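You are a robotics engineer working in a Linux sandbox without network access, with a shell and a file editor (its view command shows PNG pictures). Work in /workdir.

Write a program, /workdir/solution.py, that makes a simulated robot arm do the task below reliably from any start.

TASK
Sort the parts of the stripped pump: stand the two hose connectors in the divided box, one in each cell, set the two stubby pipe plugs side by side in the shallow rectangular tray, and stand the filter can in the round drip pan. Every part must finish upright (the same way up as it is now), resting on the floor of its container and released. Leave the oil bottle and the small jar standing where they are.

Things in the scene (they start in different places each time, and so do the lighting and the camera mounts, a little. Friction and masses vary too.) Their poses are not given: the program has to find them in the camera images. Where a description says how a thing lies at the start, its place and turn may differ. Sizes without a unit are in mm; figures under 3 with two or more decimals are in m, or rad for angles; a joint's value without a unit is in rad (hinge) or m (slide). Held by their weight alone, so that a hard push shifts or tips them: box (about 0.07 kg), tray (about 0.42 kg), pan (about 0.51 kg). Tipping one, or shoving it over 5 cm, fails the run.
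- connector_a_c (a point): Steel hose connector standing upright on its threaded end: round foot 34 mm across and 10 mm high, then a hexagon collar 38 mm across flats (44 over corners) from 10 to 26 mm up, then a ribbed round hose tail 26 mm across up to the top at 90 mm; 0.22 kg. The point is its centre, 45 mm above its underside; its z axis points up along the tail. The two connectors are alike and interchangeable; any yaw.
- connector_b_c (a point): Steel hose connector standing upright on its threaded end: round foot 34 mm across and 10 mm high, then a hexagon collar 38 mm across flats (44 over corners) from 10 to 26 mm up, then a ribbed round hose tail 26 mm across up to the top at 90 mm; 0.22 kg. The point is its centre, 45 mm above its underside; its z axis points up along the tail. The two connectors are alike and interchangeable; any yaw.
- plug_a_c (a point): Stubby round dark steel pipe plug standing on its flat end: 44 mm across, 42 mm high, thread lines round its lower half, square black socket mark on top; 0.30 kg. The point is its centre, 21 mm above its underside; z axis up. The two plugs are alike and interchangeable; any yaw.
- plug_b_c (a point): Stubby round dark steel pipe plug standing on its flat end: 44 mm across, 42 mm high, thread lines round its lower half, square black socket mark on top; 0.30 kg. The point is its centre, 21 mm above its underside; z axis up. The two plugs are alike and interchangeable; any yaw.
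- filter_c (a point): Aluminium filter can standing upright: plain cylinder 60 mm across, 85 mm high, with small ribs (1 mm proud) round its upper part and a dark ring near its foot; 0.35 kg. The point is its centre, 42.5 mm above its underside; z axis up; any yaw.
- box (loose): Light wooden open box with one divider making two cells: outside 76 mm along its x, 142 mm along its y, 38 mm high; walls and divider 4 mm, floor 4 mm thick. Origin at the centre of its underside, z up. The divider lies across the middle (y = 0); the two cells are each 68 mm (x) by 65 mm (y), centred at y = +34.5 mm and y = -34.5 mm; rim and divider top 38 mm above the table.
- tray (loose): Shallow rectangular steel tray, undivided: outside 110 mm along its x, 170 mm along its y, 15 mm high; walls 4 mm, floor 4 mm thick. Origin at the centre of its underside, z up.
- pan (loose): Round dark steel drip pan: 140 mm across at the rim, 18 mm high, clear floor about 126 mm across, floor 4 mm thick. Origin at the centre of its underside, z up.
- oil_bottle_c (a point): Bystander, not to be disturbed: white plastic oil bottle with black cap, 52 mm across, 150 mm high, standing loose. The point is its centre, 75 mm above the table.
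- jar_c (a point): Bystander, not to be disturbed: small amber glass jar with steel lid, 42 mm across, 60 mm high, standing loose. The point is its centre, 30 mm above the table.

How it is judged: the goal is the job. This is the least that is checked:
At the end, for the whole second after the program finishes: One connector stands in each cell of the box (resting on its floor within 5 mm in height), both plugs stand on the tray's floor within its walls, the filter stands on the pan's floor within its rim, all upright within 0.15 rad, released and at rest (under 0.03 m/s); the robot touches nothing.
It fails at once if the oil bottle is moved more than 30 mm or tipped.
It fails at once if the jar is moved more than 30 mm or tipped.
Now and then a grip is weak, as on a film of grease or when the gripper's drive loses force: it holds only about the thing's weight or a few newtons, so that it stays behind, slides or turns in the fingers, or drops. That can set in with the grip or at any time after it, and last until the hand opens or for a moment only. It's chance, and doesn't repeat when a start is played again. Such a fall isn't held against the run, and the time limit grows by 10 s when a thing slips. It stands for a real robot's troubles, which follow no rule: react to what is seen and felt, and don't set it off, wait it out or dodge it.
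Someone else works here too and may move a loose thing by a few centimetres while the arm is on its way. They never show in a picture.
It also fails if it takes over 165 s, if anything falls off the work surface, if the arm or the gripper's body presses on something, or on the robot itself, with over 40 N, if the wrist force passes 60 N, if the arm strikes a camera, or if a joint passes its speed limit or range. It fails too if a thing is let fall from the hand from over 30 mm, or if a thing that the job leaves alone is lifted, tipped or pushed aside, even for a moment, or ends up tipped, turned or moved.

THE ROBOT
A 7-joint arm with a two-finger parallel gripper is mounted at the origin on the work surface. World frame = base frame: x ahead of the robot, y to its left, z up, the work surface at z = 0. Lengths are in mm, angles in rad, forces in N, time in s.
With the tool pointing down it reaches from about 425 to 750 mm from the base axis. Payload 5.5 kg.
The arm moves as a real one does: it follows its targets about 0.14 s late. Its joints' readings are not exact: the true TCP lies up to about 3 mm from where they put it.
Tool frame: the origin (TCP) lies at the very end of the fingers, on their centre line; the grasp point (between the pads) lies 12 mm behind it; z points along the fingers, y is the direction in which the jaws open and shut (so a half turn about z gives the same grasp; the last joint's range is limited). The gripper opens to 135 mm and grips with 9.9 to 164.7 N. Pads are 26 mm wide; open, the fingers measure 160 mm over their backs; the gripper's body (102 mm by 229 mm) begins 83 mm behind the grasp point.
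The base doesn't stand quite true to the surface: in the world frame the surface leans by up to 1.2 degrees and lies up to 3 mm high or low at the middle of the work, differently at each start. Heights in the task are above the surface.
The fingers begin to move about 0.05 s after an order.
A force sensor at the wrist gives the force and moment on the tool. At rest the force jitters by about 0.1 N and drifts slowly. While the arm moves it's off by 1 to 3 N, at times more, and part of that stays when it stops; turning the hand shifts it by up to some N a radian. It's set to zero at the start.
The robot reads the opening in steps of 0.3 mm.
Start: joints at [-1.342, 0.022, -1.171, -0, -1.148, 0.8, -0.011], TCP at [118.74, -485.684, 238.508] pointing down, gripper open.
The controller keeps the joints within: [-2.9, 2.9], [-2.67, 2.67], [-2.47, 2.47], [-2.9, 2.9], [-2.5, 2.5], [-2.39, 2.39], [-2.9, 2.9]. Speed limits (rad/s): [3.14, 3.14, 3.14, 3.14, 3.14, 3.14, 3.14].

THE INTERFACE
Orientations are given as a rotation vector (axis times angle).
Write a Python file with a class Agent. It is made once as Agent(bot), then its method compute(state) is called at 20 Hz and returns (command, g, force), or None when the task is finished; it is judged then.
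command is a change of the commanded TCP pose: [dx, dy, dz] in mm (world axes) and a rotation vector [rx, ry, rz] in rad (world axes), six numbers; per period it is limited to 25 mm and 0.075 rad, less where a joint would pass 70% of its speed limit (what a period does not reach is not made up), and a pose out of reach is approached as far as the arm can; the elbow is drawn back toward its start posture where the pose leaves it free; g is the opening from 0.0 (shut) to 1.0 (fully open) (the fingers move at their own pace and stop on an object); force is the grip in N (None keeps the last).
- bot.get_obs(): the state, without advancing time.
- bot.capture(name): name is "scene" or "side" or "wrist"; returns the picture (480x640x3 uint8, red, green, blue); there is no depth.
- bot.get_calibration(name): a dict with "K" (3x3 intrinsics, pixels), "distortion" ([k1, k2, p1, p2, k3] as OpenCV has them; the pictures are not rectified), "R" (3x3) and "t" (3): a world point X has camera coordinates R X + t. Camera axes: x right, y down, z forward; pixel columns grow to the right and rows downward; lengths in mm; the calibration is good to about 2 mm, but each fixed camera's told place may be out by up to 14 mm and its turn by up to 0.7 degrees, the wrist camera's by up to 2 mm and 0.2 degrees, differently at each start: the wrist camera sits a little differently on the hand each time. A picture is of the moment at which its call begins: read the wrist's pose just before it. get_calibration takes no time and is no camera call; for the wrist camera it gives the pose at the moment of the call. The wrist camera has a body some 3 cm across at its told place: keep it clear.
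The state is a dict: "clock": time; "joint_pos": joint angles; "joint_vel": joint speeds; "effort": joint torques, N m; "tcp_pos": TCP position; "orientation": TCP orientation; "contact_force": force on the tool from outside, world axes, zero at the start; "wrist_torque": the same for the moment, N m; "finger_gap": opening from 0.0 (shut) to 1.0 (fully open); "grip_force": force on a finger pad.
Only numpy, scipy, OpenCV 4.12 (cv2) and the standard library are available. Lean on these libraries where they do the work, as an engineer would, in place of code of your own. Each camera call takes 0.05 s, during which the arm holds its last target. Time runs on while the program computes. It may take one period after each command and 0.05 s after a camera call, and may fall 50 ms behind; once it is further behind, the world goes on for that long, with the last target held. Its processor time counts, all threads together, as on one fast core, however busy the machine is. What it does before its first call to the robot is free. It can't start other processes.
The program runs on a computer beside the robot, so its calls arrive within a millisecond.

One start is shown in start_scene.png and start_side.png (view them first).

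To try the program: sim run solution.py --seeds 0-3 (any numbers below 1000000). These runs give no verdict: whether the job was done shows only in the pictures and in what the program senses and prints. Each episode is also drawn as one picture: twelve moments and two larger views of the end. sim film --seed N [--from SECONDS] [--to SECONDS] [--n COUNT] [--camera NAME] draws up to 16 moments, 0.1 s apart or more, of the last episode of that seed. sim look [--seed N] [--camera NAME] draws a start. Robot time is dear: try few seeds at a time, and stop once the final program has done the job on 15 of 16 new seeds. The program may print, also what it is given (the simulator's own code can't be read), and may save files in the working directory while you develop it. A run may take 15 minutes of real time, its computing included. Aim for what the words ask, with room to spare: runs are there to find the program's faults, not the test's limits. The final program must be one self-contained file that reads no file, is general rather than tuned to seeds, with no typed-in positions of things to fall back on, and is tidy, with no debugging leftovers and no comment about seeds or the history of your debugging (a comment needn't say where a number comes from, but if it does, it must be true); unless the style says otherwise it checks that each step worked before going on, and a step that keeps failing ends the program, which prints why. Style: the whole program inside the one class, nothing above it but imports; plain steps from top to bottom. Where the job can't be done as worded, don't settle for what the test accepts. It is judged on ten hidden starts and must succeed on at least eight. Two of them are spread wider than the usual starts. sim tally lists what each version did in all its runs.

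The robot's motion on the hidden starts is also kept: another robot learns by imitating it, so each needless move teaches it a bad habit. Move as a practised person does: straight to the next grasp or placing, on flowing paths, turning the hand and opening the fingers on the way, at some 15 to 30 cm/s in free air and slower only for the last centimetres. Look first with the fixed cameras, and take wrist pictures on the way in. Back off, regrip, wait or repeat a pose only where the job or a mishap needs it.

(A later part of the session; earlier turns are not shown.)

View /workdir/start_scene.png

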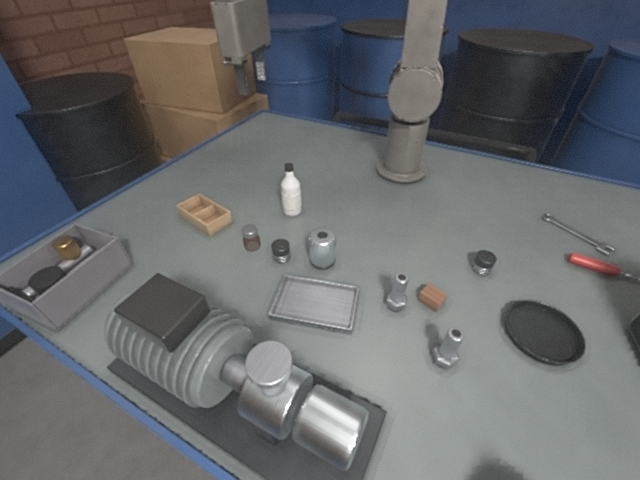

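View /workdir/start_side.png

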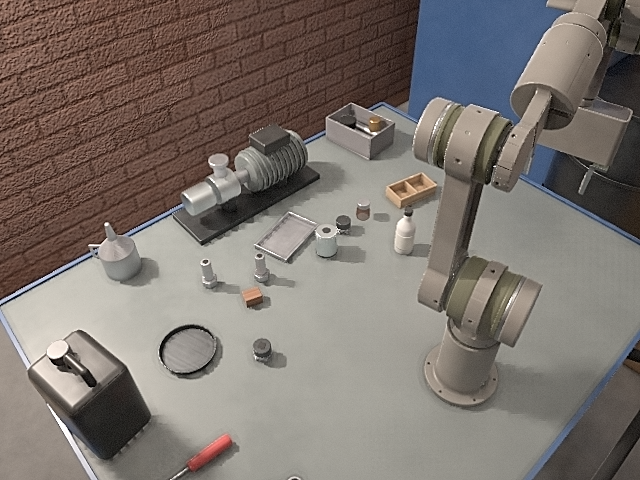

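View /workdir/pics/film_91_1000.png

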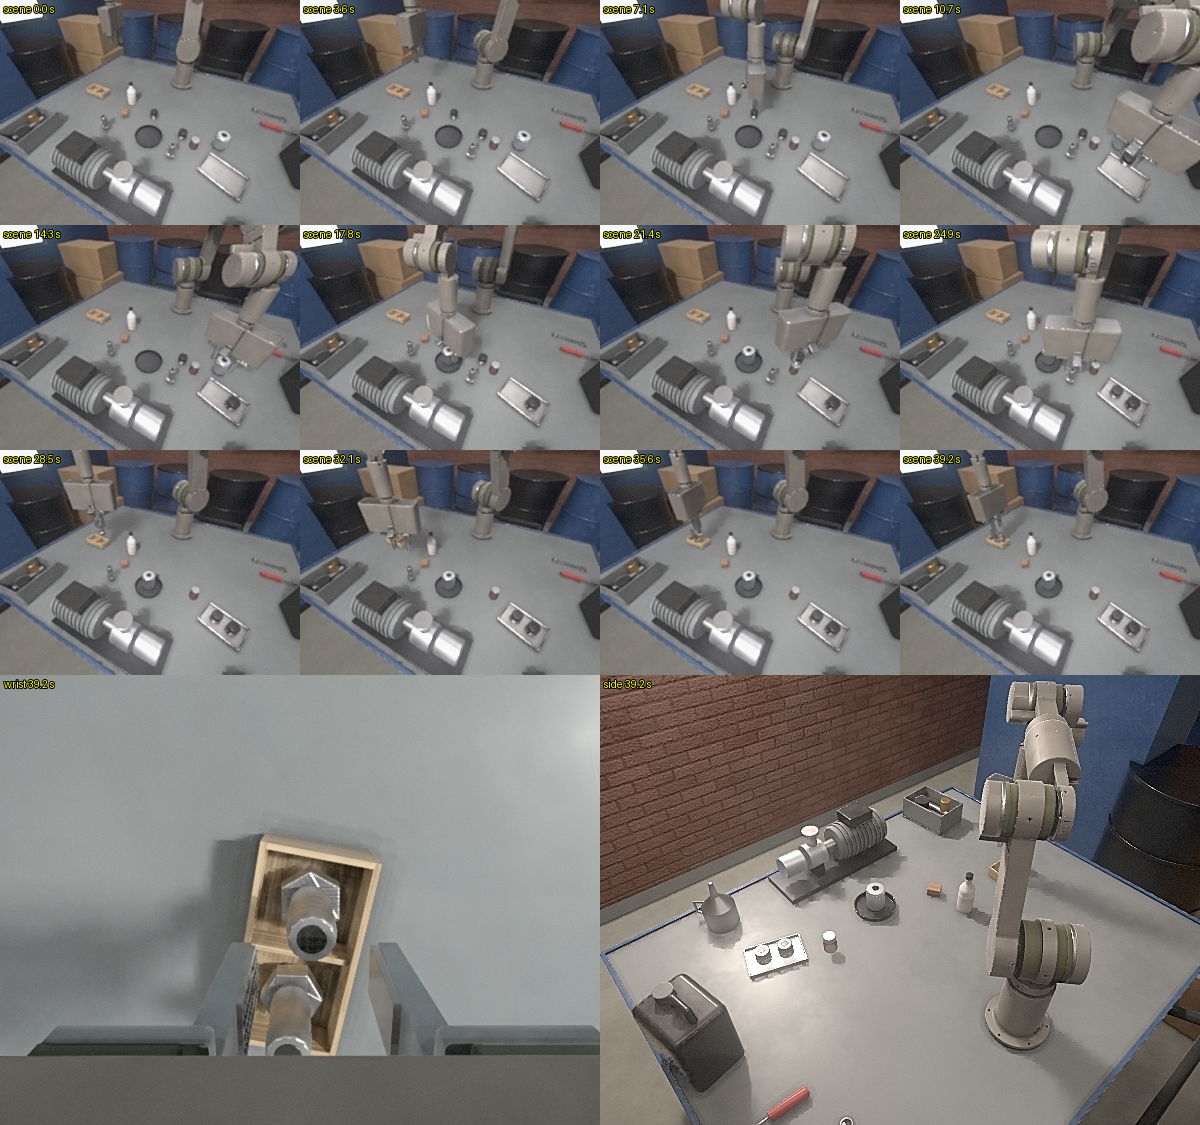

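```bash
cd /workdir && cat > dev/fin.py <<'E'
import sys,glob,cv2,numpy as np,os
R=[]
for s in sys.argv[1:]:
    im=cv2.imread(max(glob.glob(f'pics/film_*_{s}.png'),key=os.path.getmtime))
    r=np.hstack([cv2.resize(im[450:675,900:1200],(600,450),interpolation=2),im[675:1125]]); cv2.putText(r,s,(200,30),0,1,(0,255,255),2); R.append(r)
cv2.imwrite('m0.png',np.vstack(R))
E
python3 dev/fin.py 1001 1002 1003; cp m0.png m1.png; sim run solution.py --seeds 1004-1007 | grep -v "drawn\|printed:" | sed 's/(forces.*limit)//'; python3 dev/fin.py 1004 1005 1006 1007
```

View /workdir/m1.png

View /workdir/m0.png

```text
seed 1004: ran (32.74 s, 2.29 s of it while the program computed)
  peaks : {'wrist_N': 17.1, 'joint_speed': 0.36}; upsets: ['connector_a was moved 32 mm at 14.2 s']
    All five parts are put away after 31.4 s.
seed 1005: ran (33.82 s, 2.12 s of it while the program computed)
  peaks : {'wrist_N': 20.74, 'joint_speed': 0.26}
    All five parts are put away after 32.5 s.
seed 1006: ran (33.57 s, 2.08 s of it while the program computed)
  peaks : {'wrist_N': 31.29, 'joint_speed': 0.32}; upsets: ['connector_a was moved 27 mm at 6.0 s']
    All five parts are put away after 32.3 s.
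seed 1007: ran (35.13 s, 2.03 s of it while the program computed)
  peaks : {'wrist_N': 16.83, 'joint_speed': 0.39}; upsets: ['connector_a was moved 19 mm at 4.0 s']
    27.5 s, filter: the grip went weak
    All five parts are put away after 33.8 s.
4 run
```

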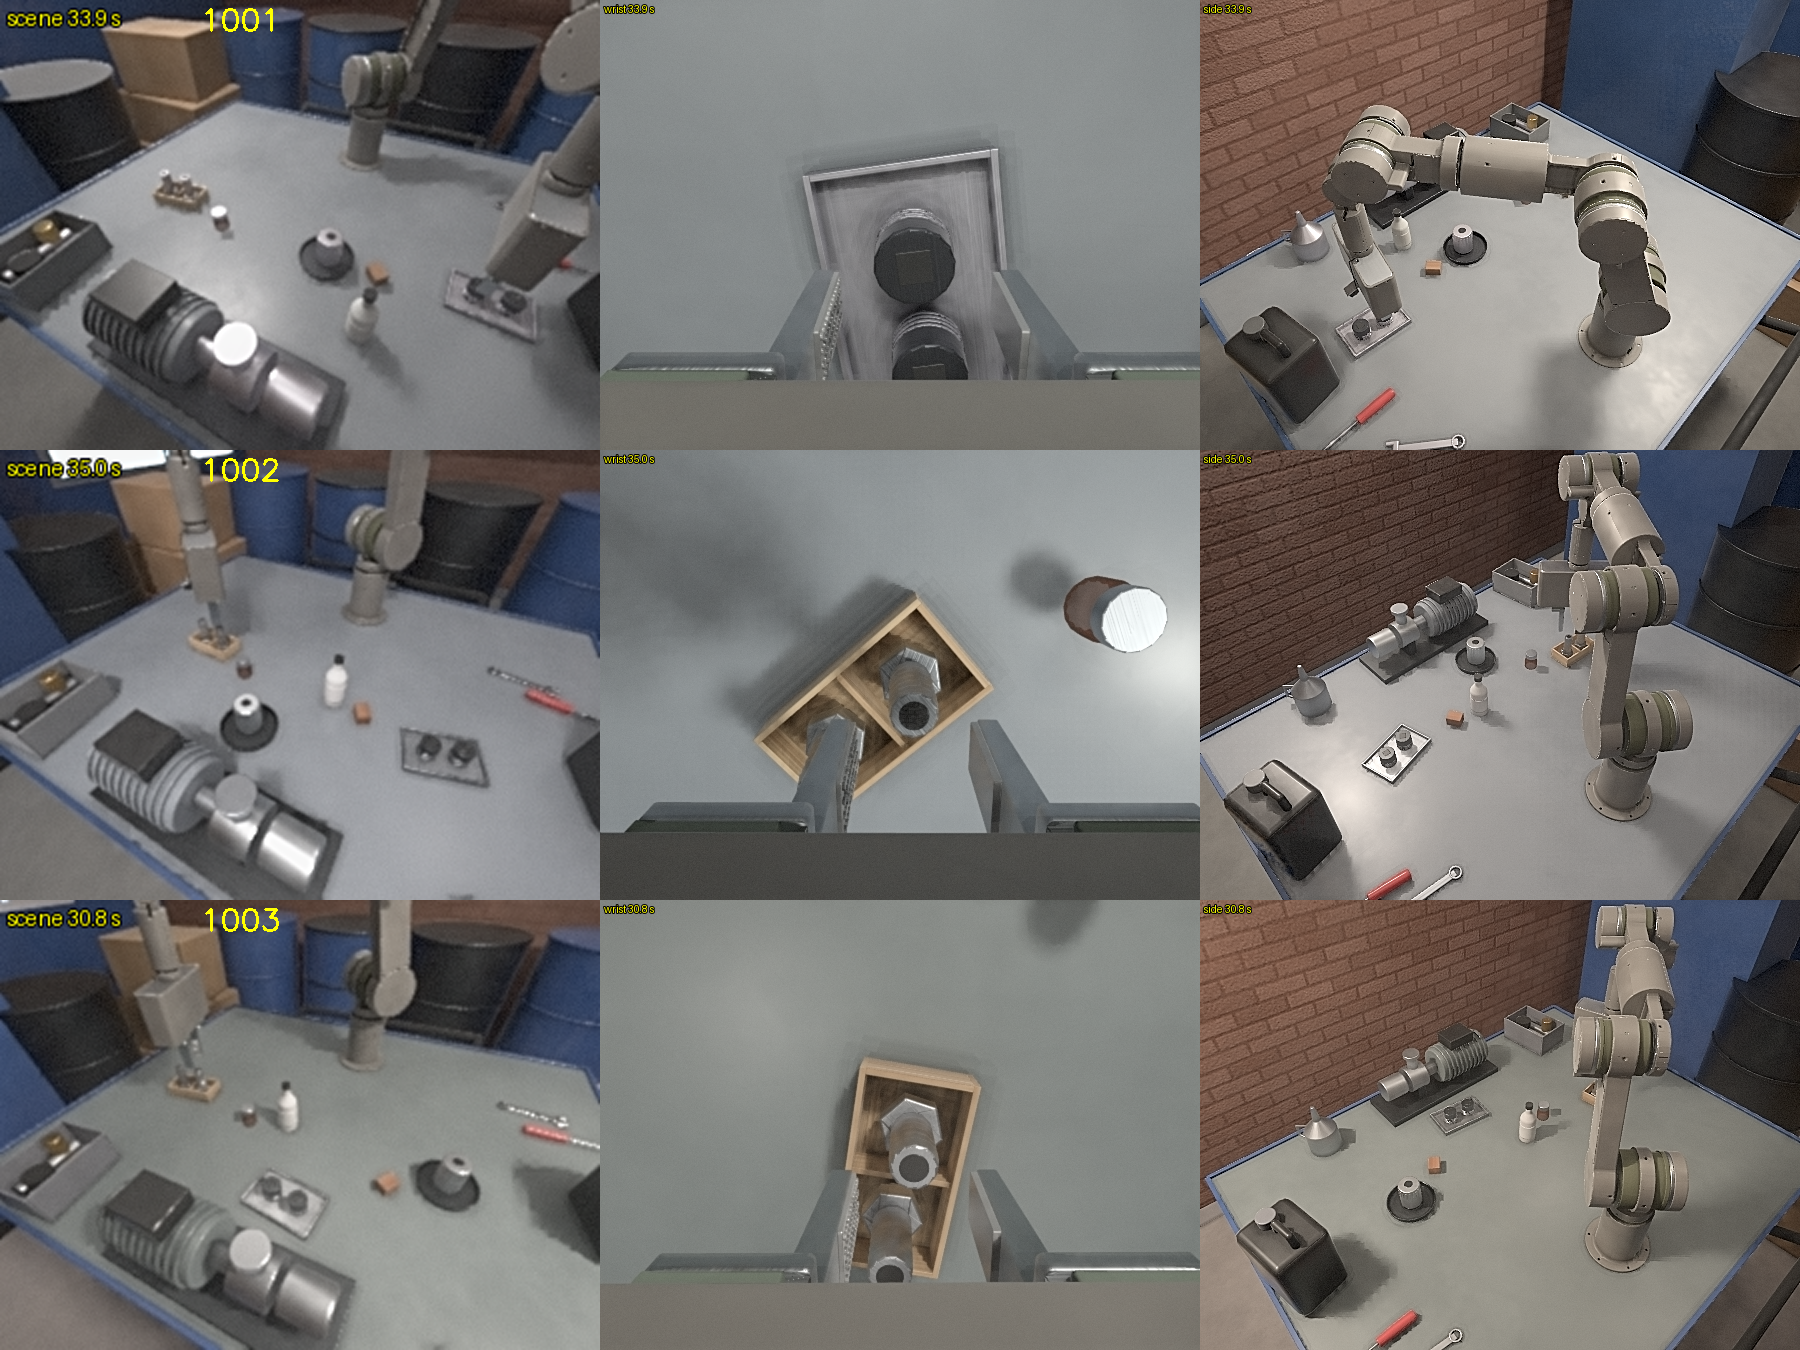

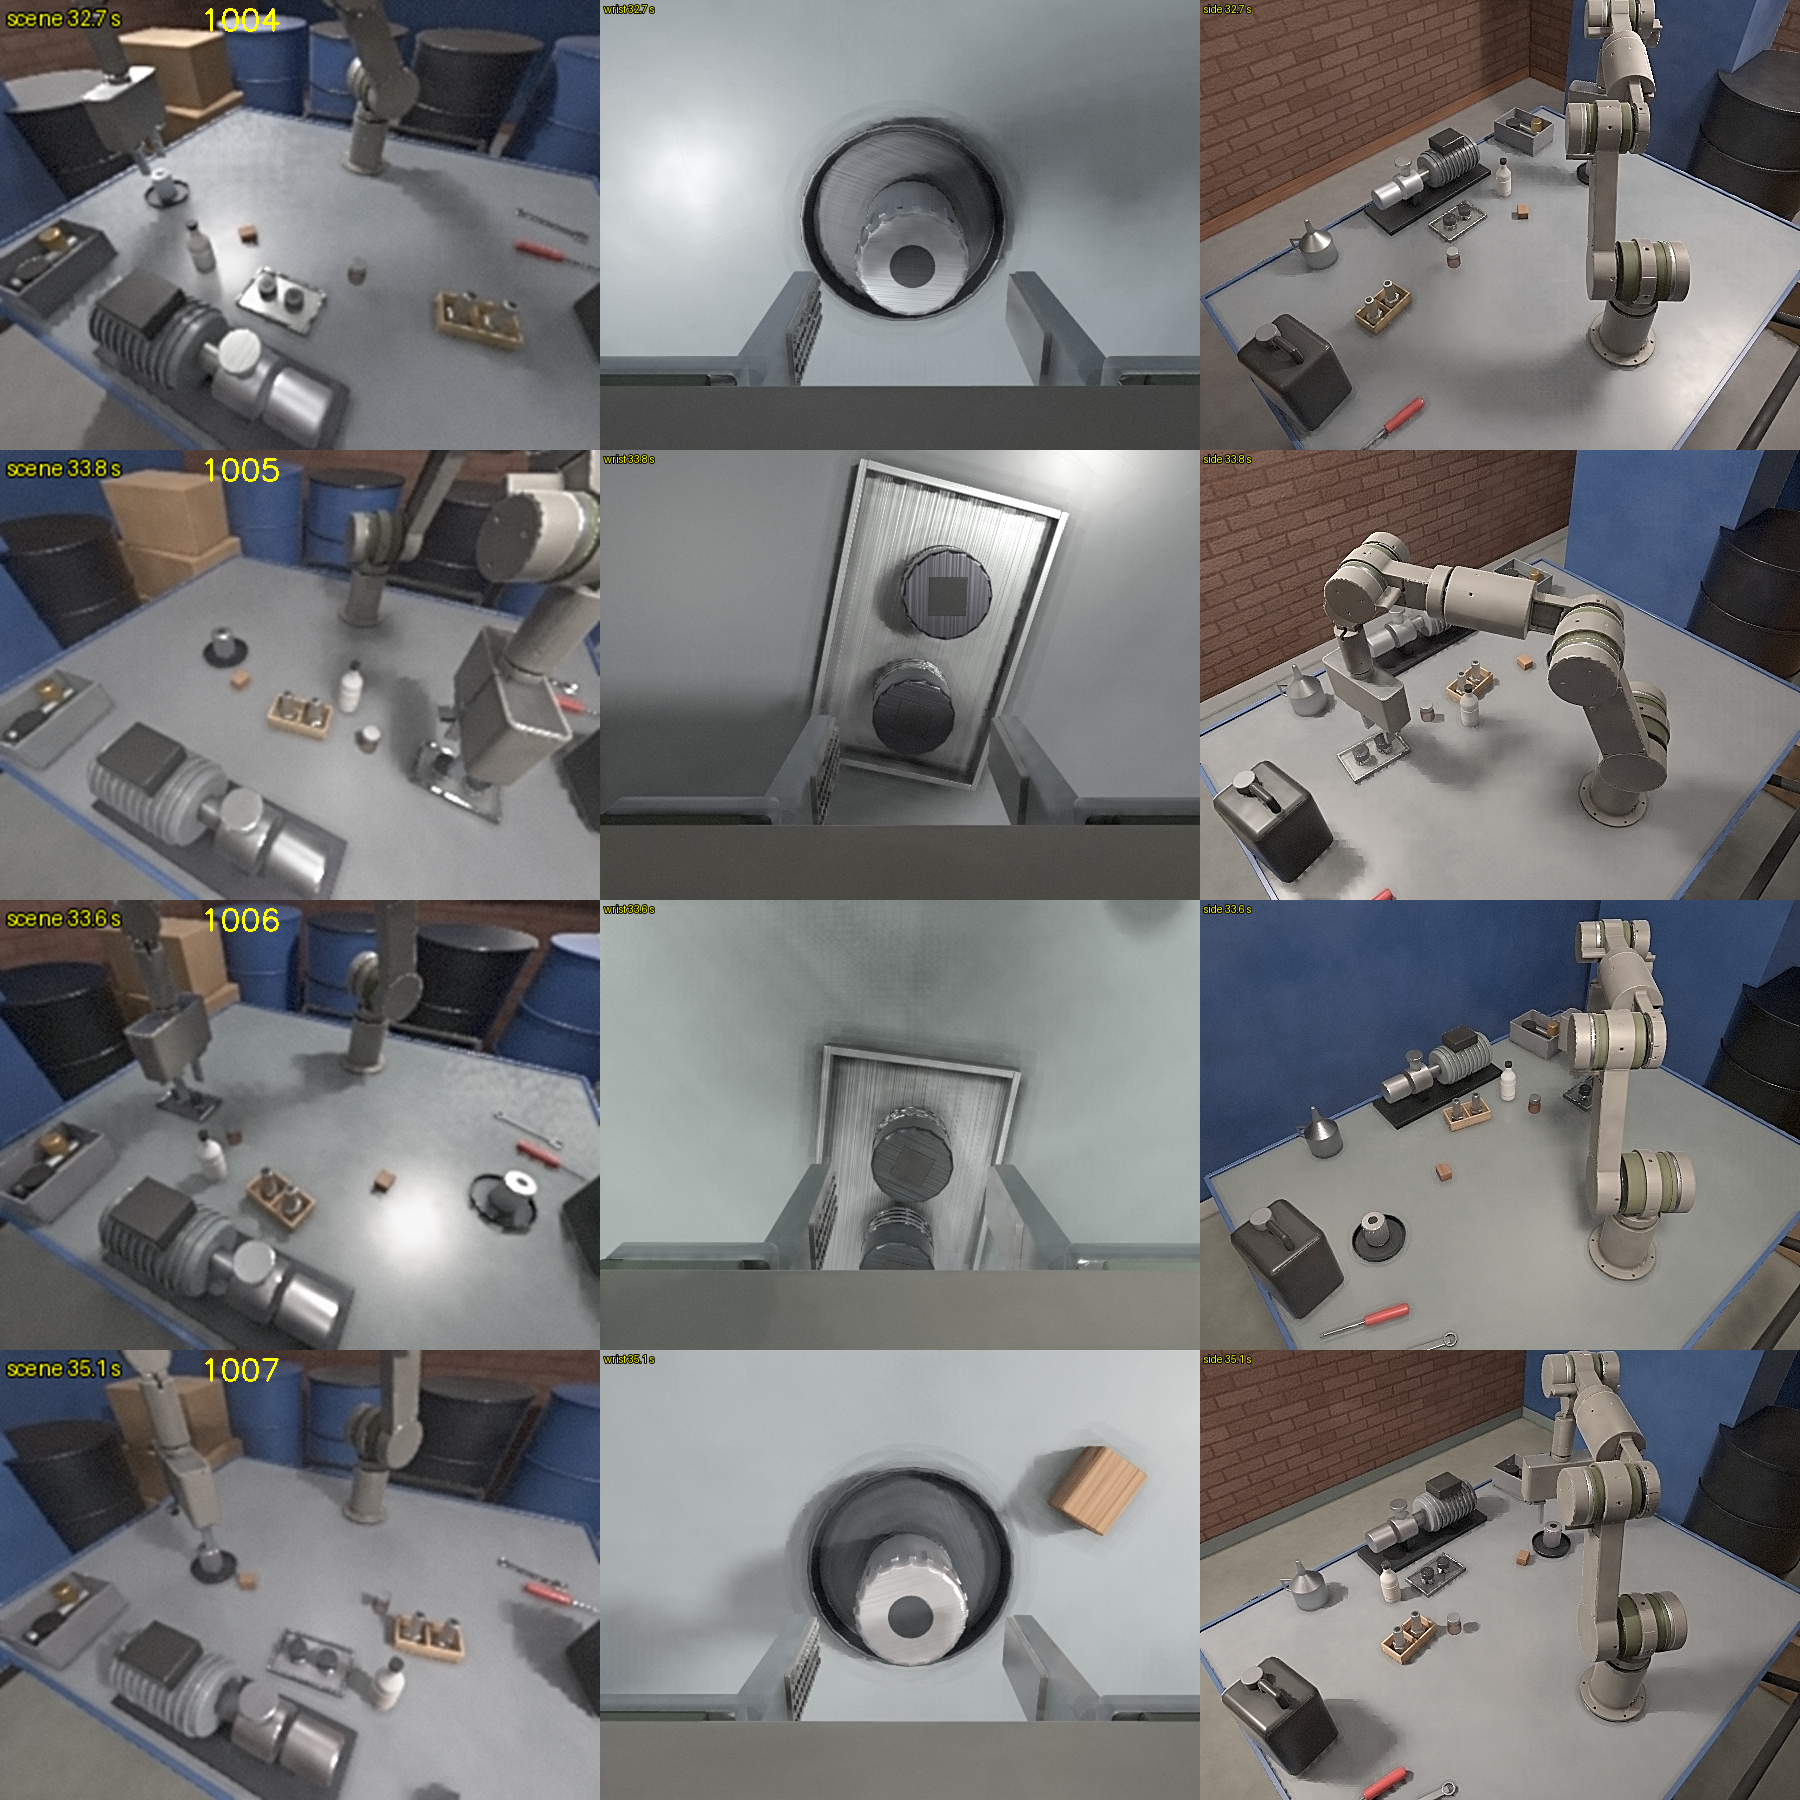

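```bash
cd /workdir && sim run solution.py --seeds 1008-1011 | grep -v "drawn\|printed:" | sed 's/(forces.*limit)//'; python3 dev/fin.py 1008 1009 1010 1011
```

View /workdir/m0.png

```text
seed 1008: ran (30.9 s, 2.15 s of it while the program computed)
  peaks : {'wrist_N': 20.6, 'joint_speed': 0.29}; upsets: ['connector_a was moved 19 mm at 11.5 s']
    All five parts are put away after 29.6 s.
seed 1009: ran (30.31 s, 2.21 s of it while the program computed)
  peaks : {'wrist_N': 20.17, 'joint_speed': 0.25}; upsets: ['connector_a was moved 32 mm at 11.6 s']
    All five parts are put away after 29.0 s.
seed 1010: ran (33.92 s, 2.22 s of it while the program computed)
  peaks : {'wrist_N': 18.87, 'joint_speed': 0.44}
    All five parts are put away after 32.6 s.
seed 1011: ran (32.09 s, 2.24 s of it while the program computed)
  peaks : {'wrist_N': 20.1, 'joint_speed': 0.51}; upsets: ['connector_a was moved 32 mm at 8.7 s']
    All five parts are put away after 30.8 s.
4 run
```

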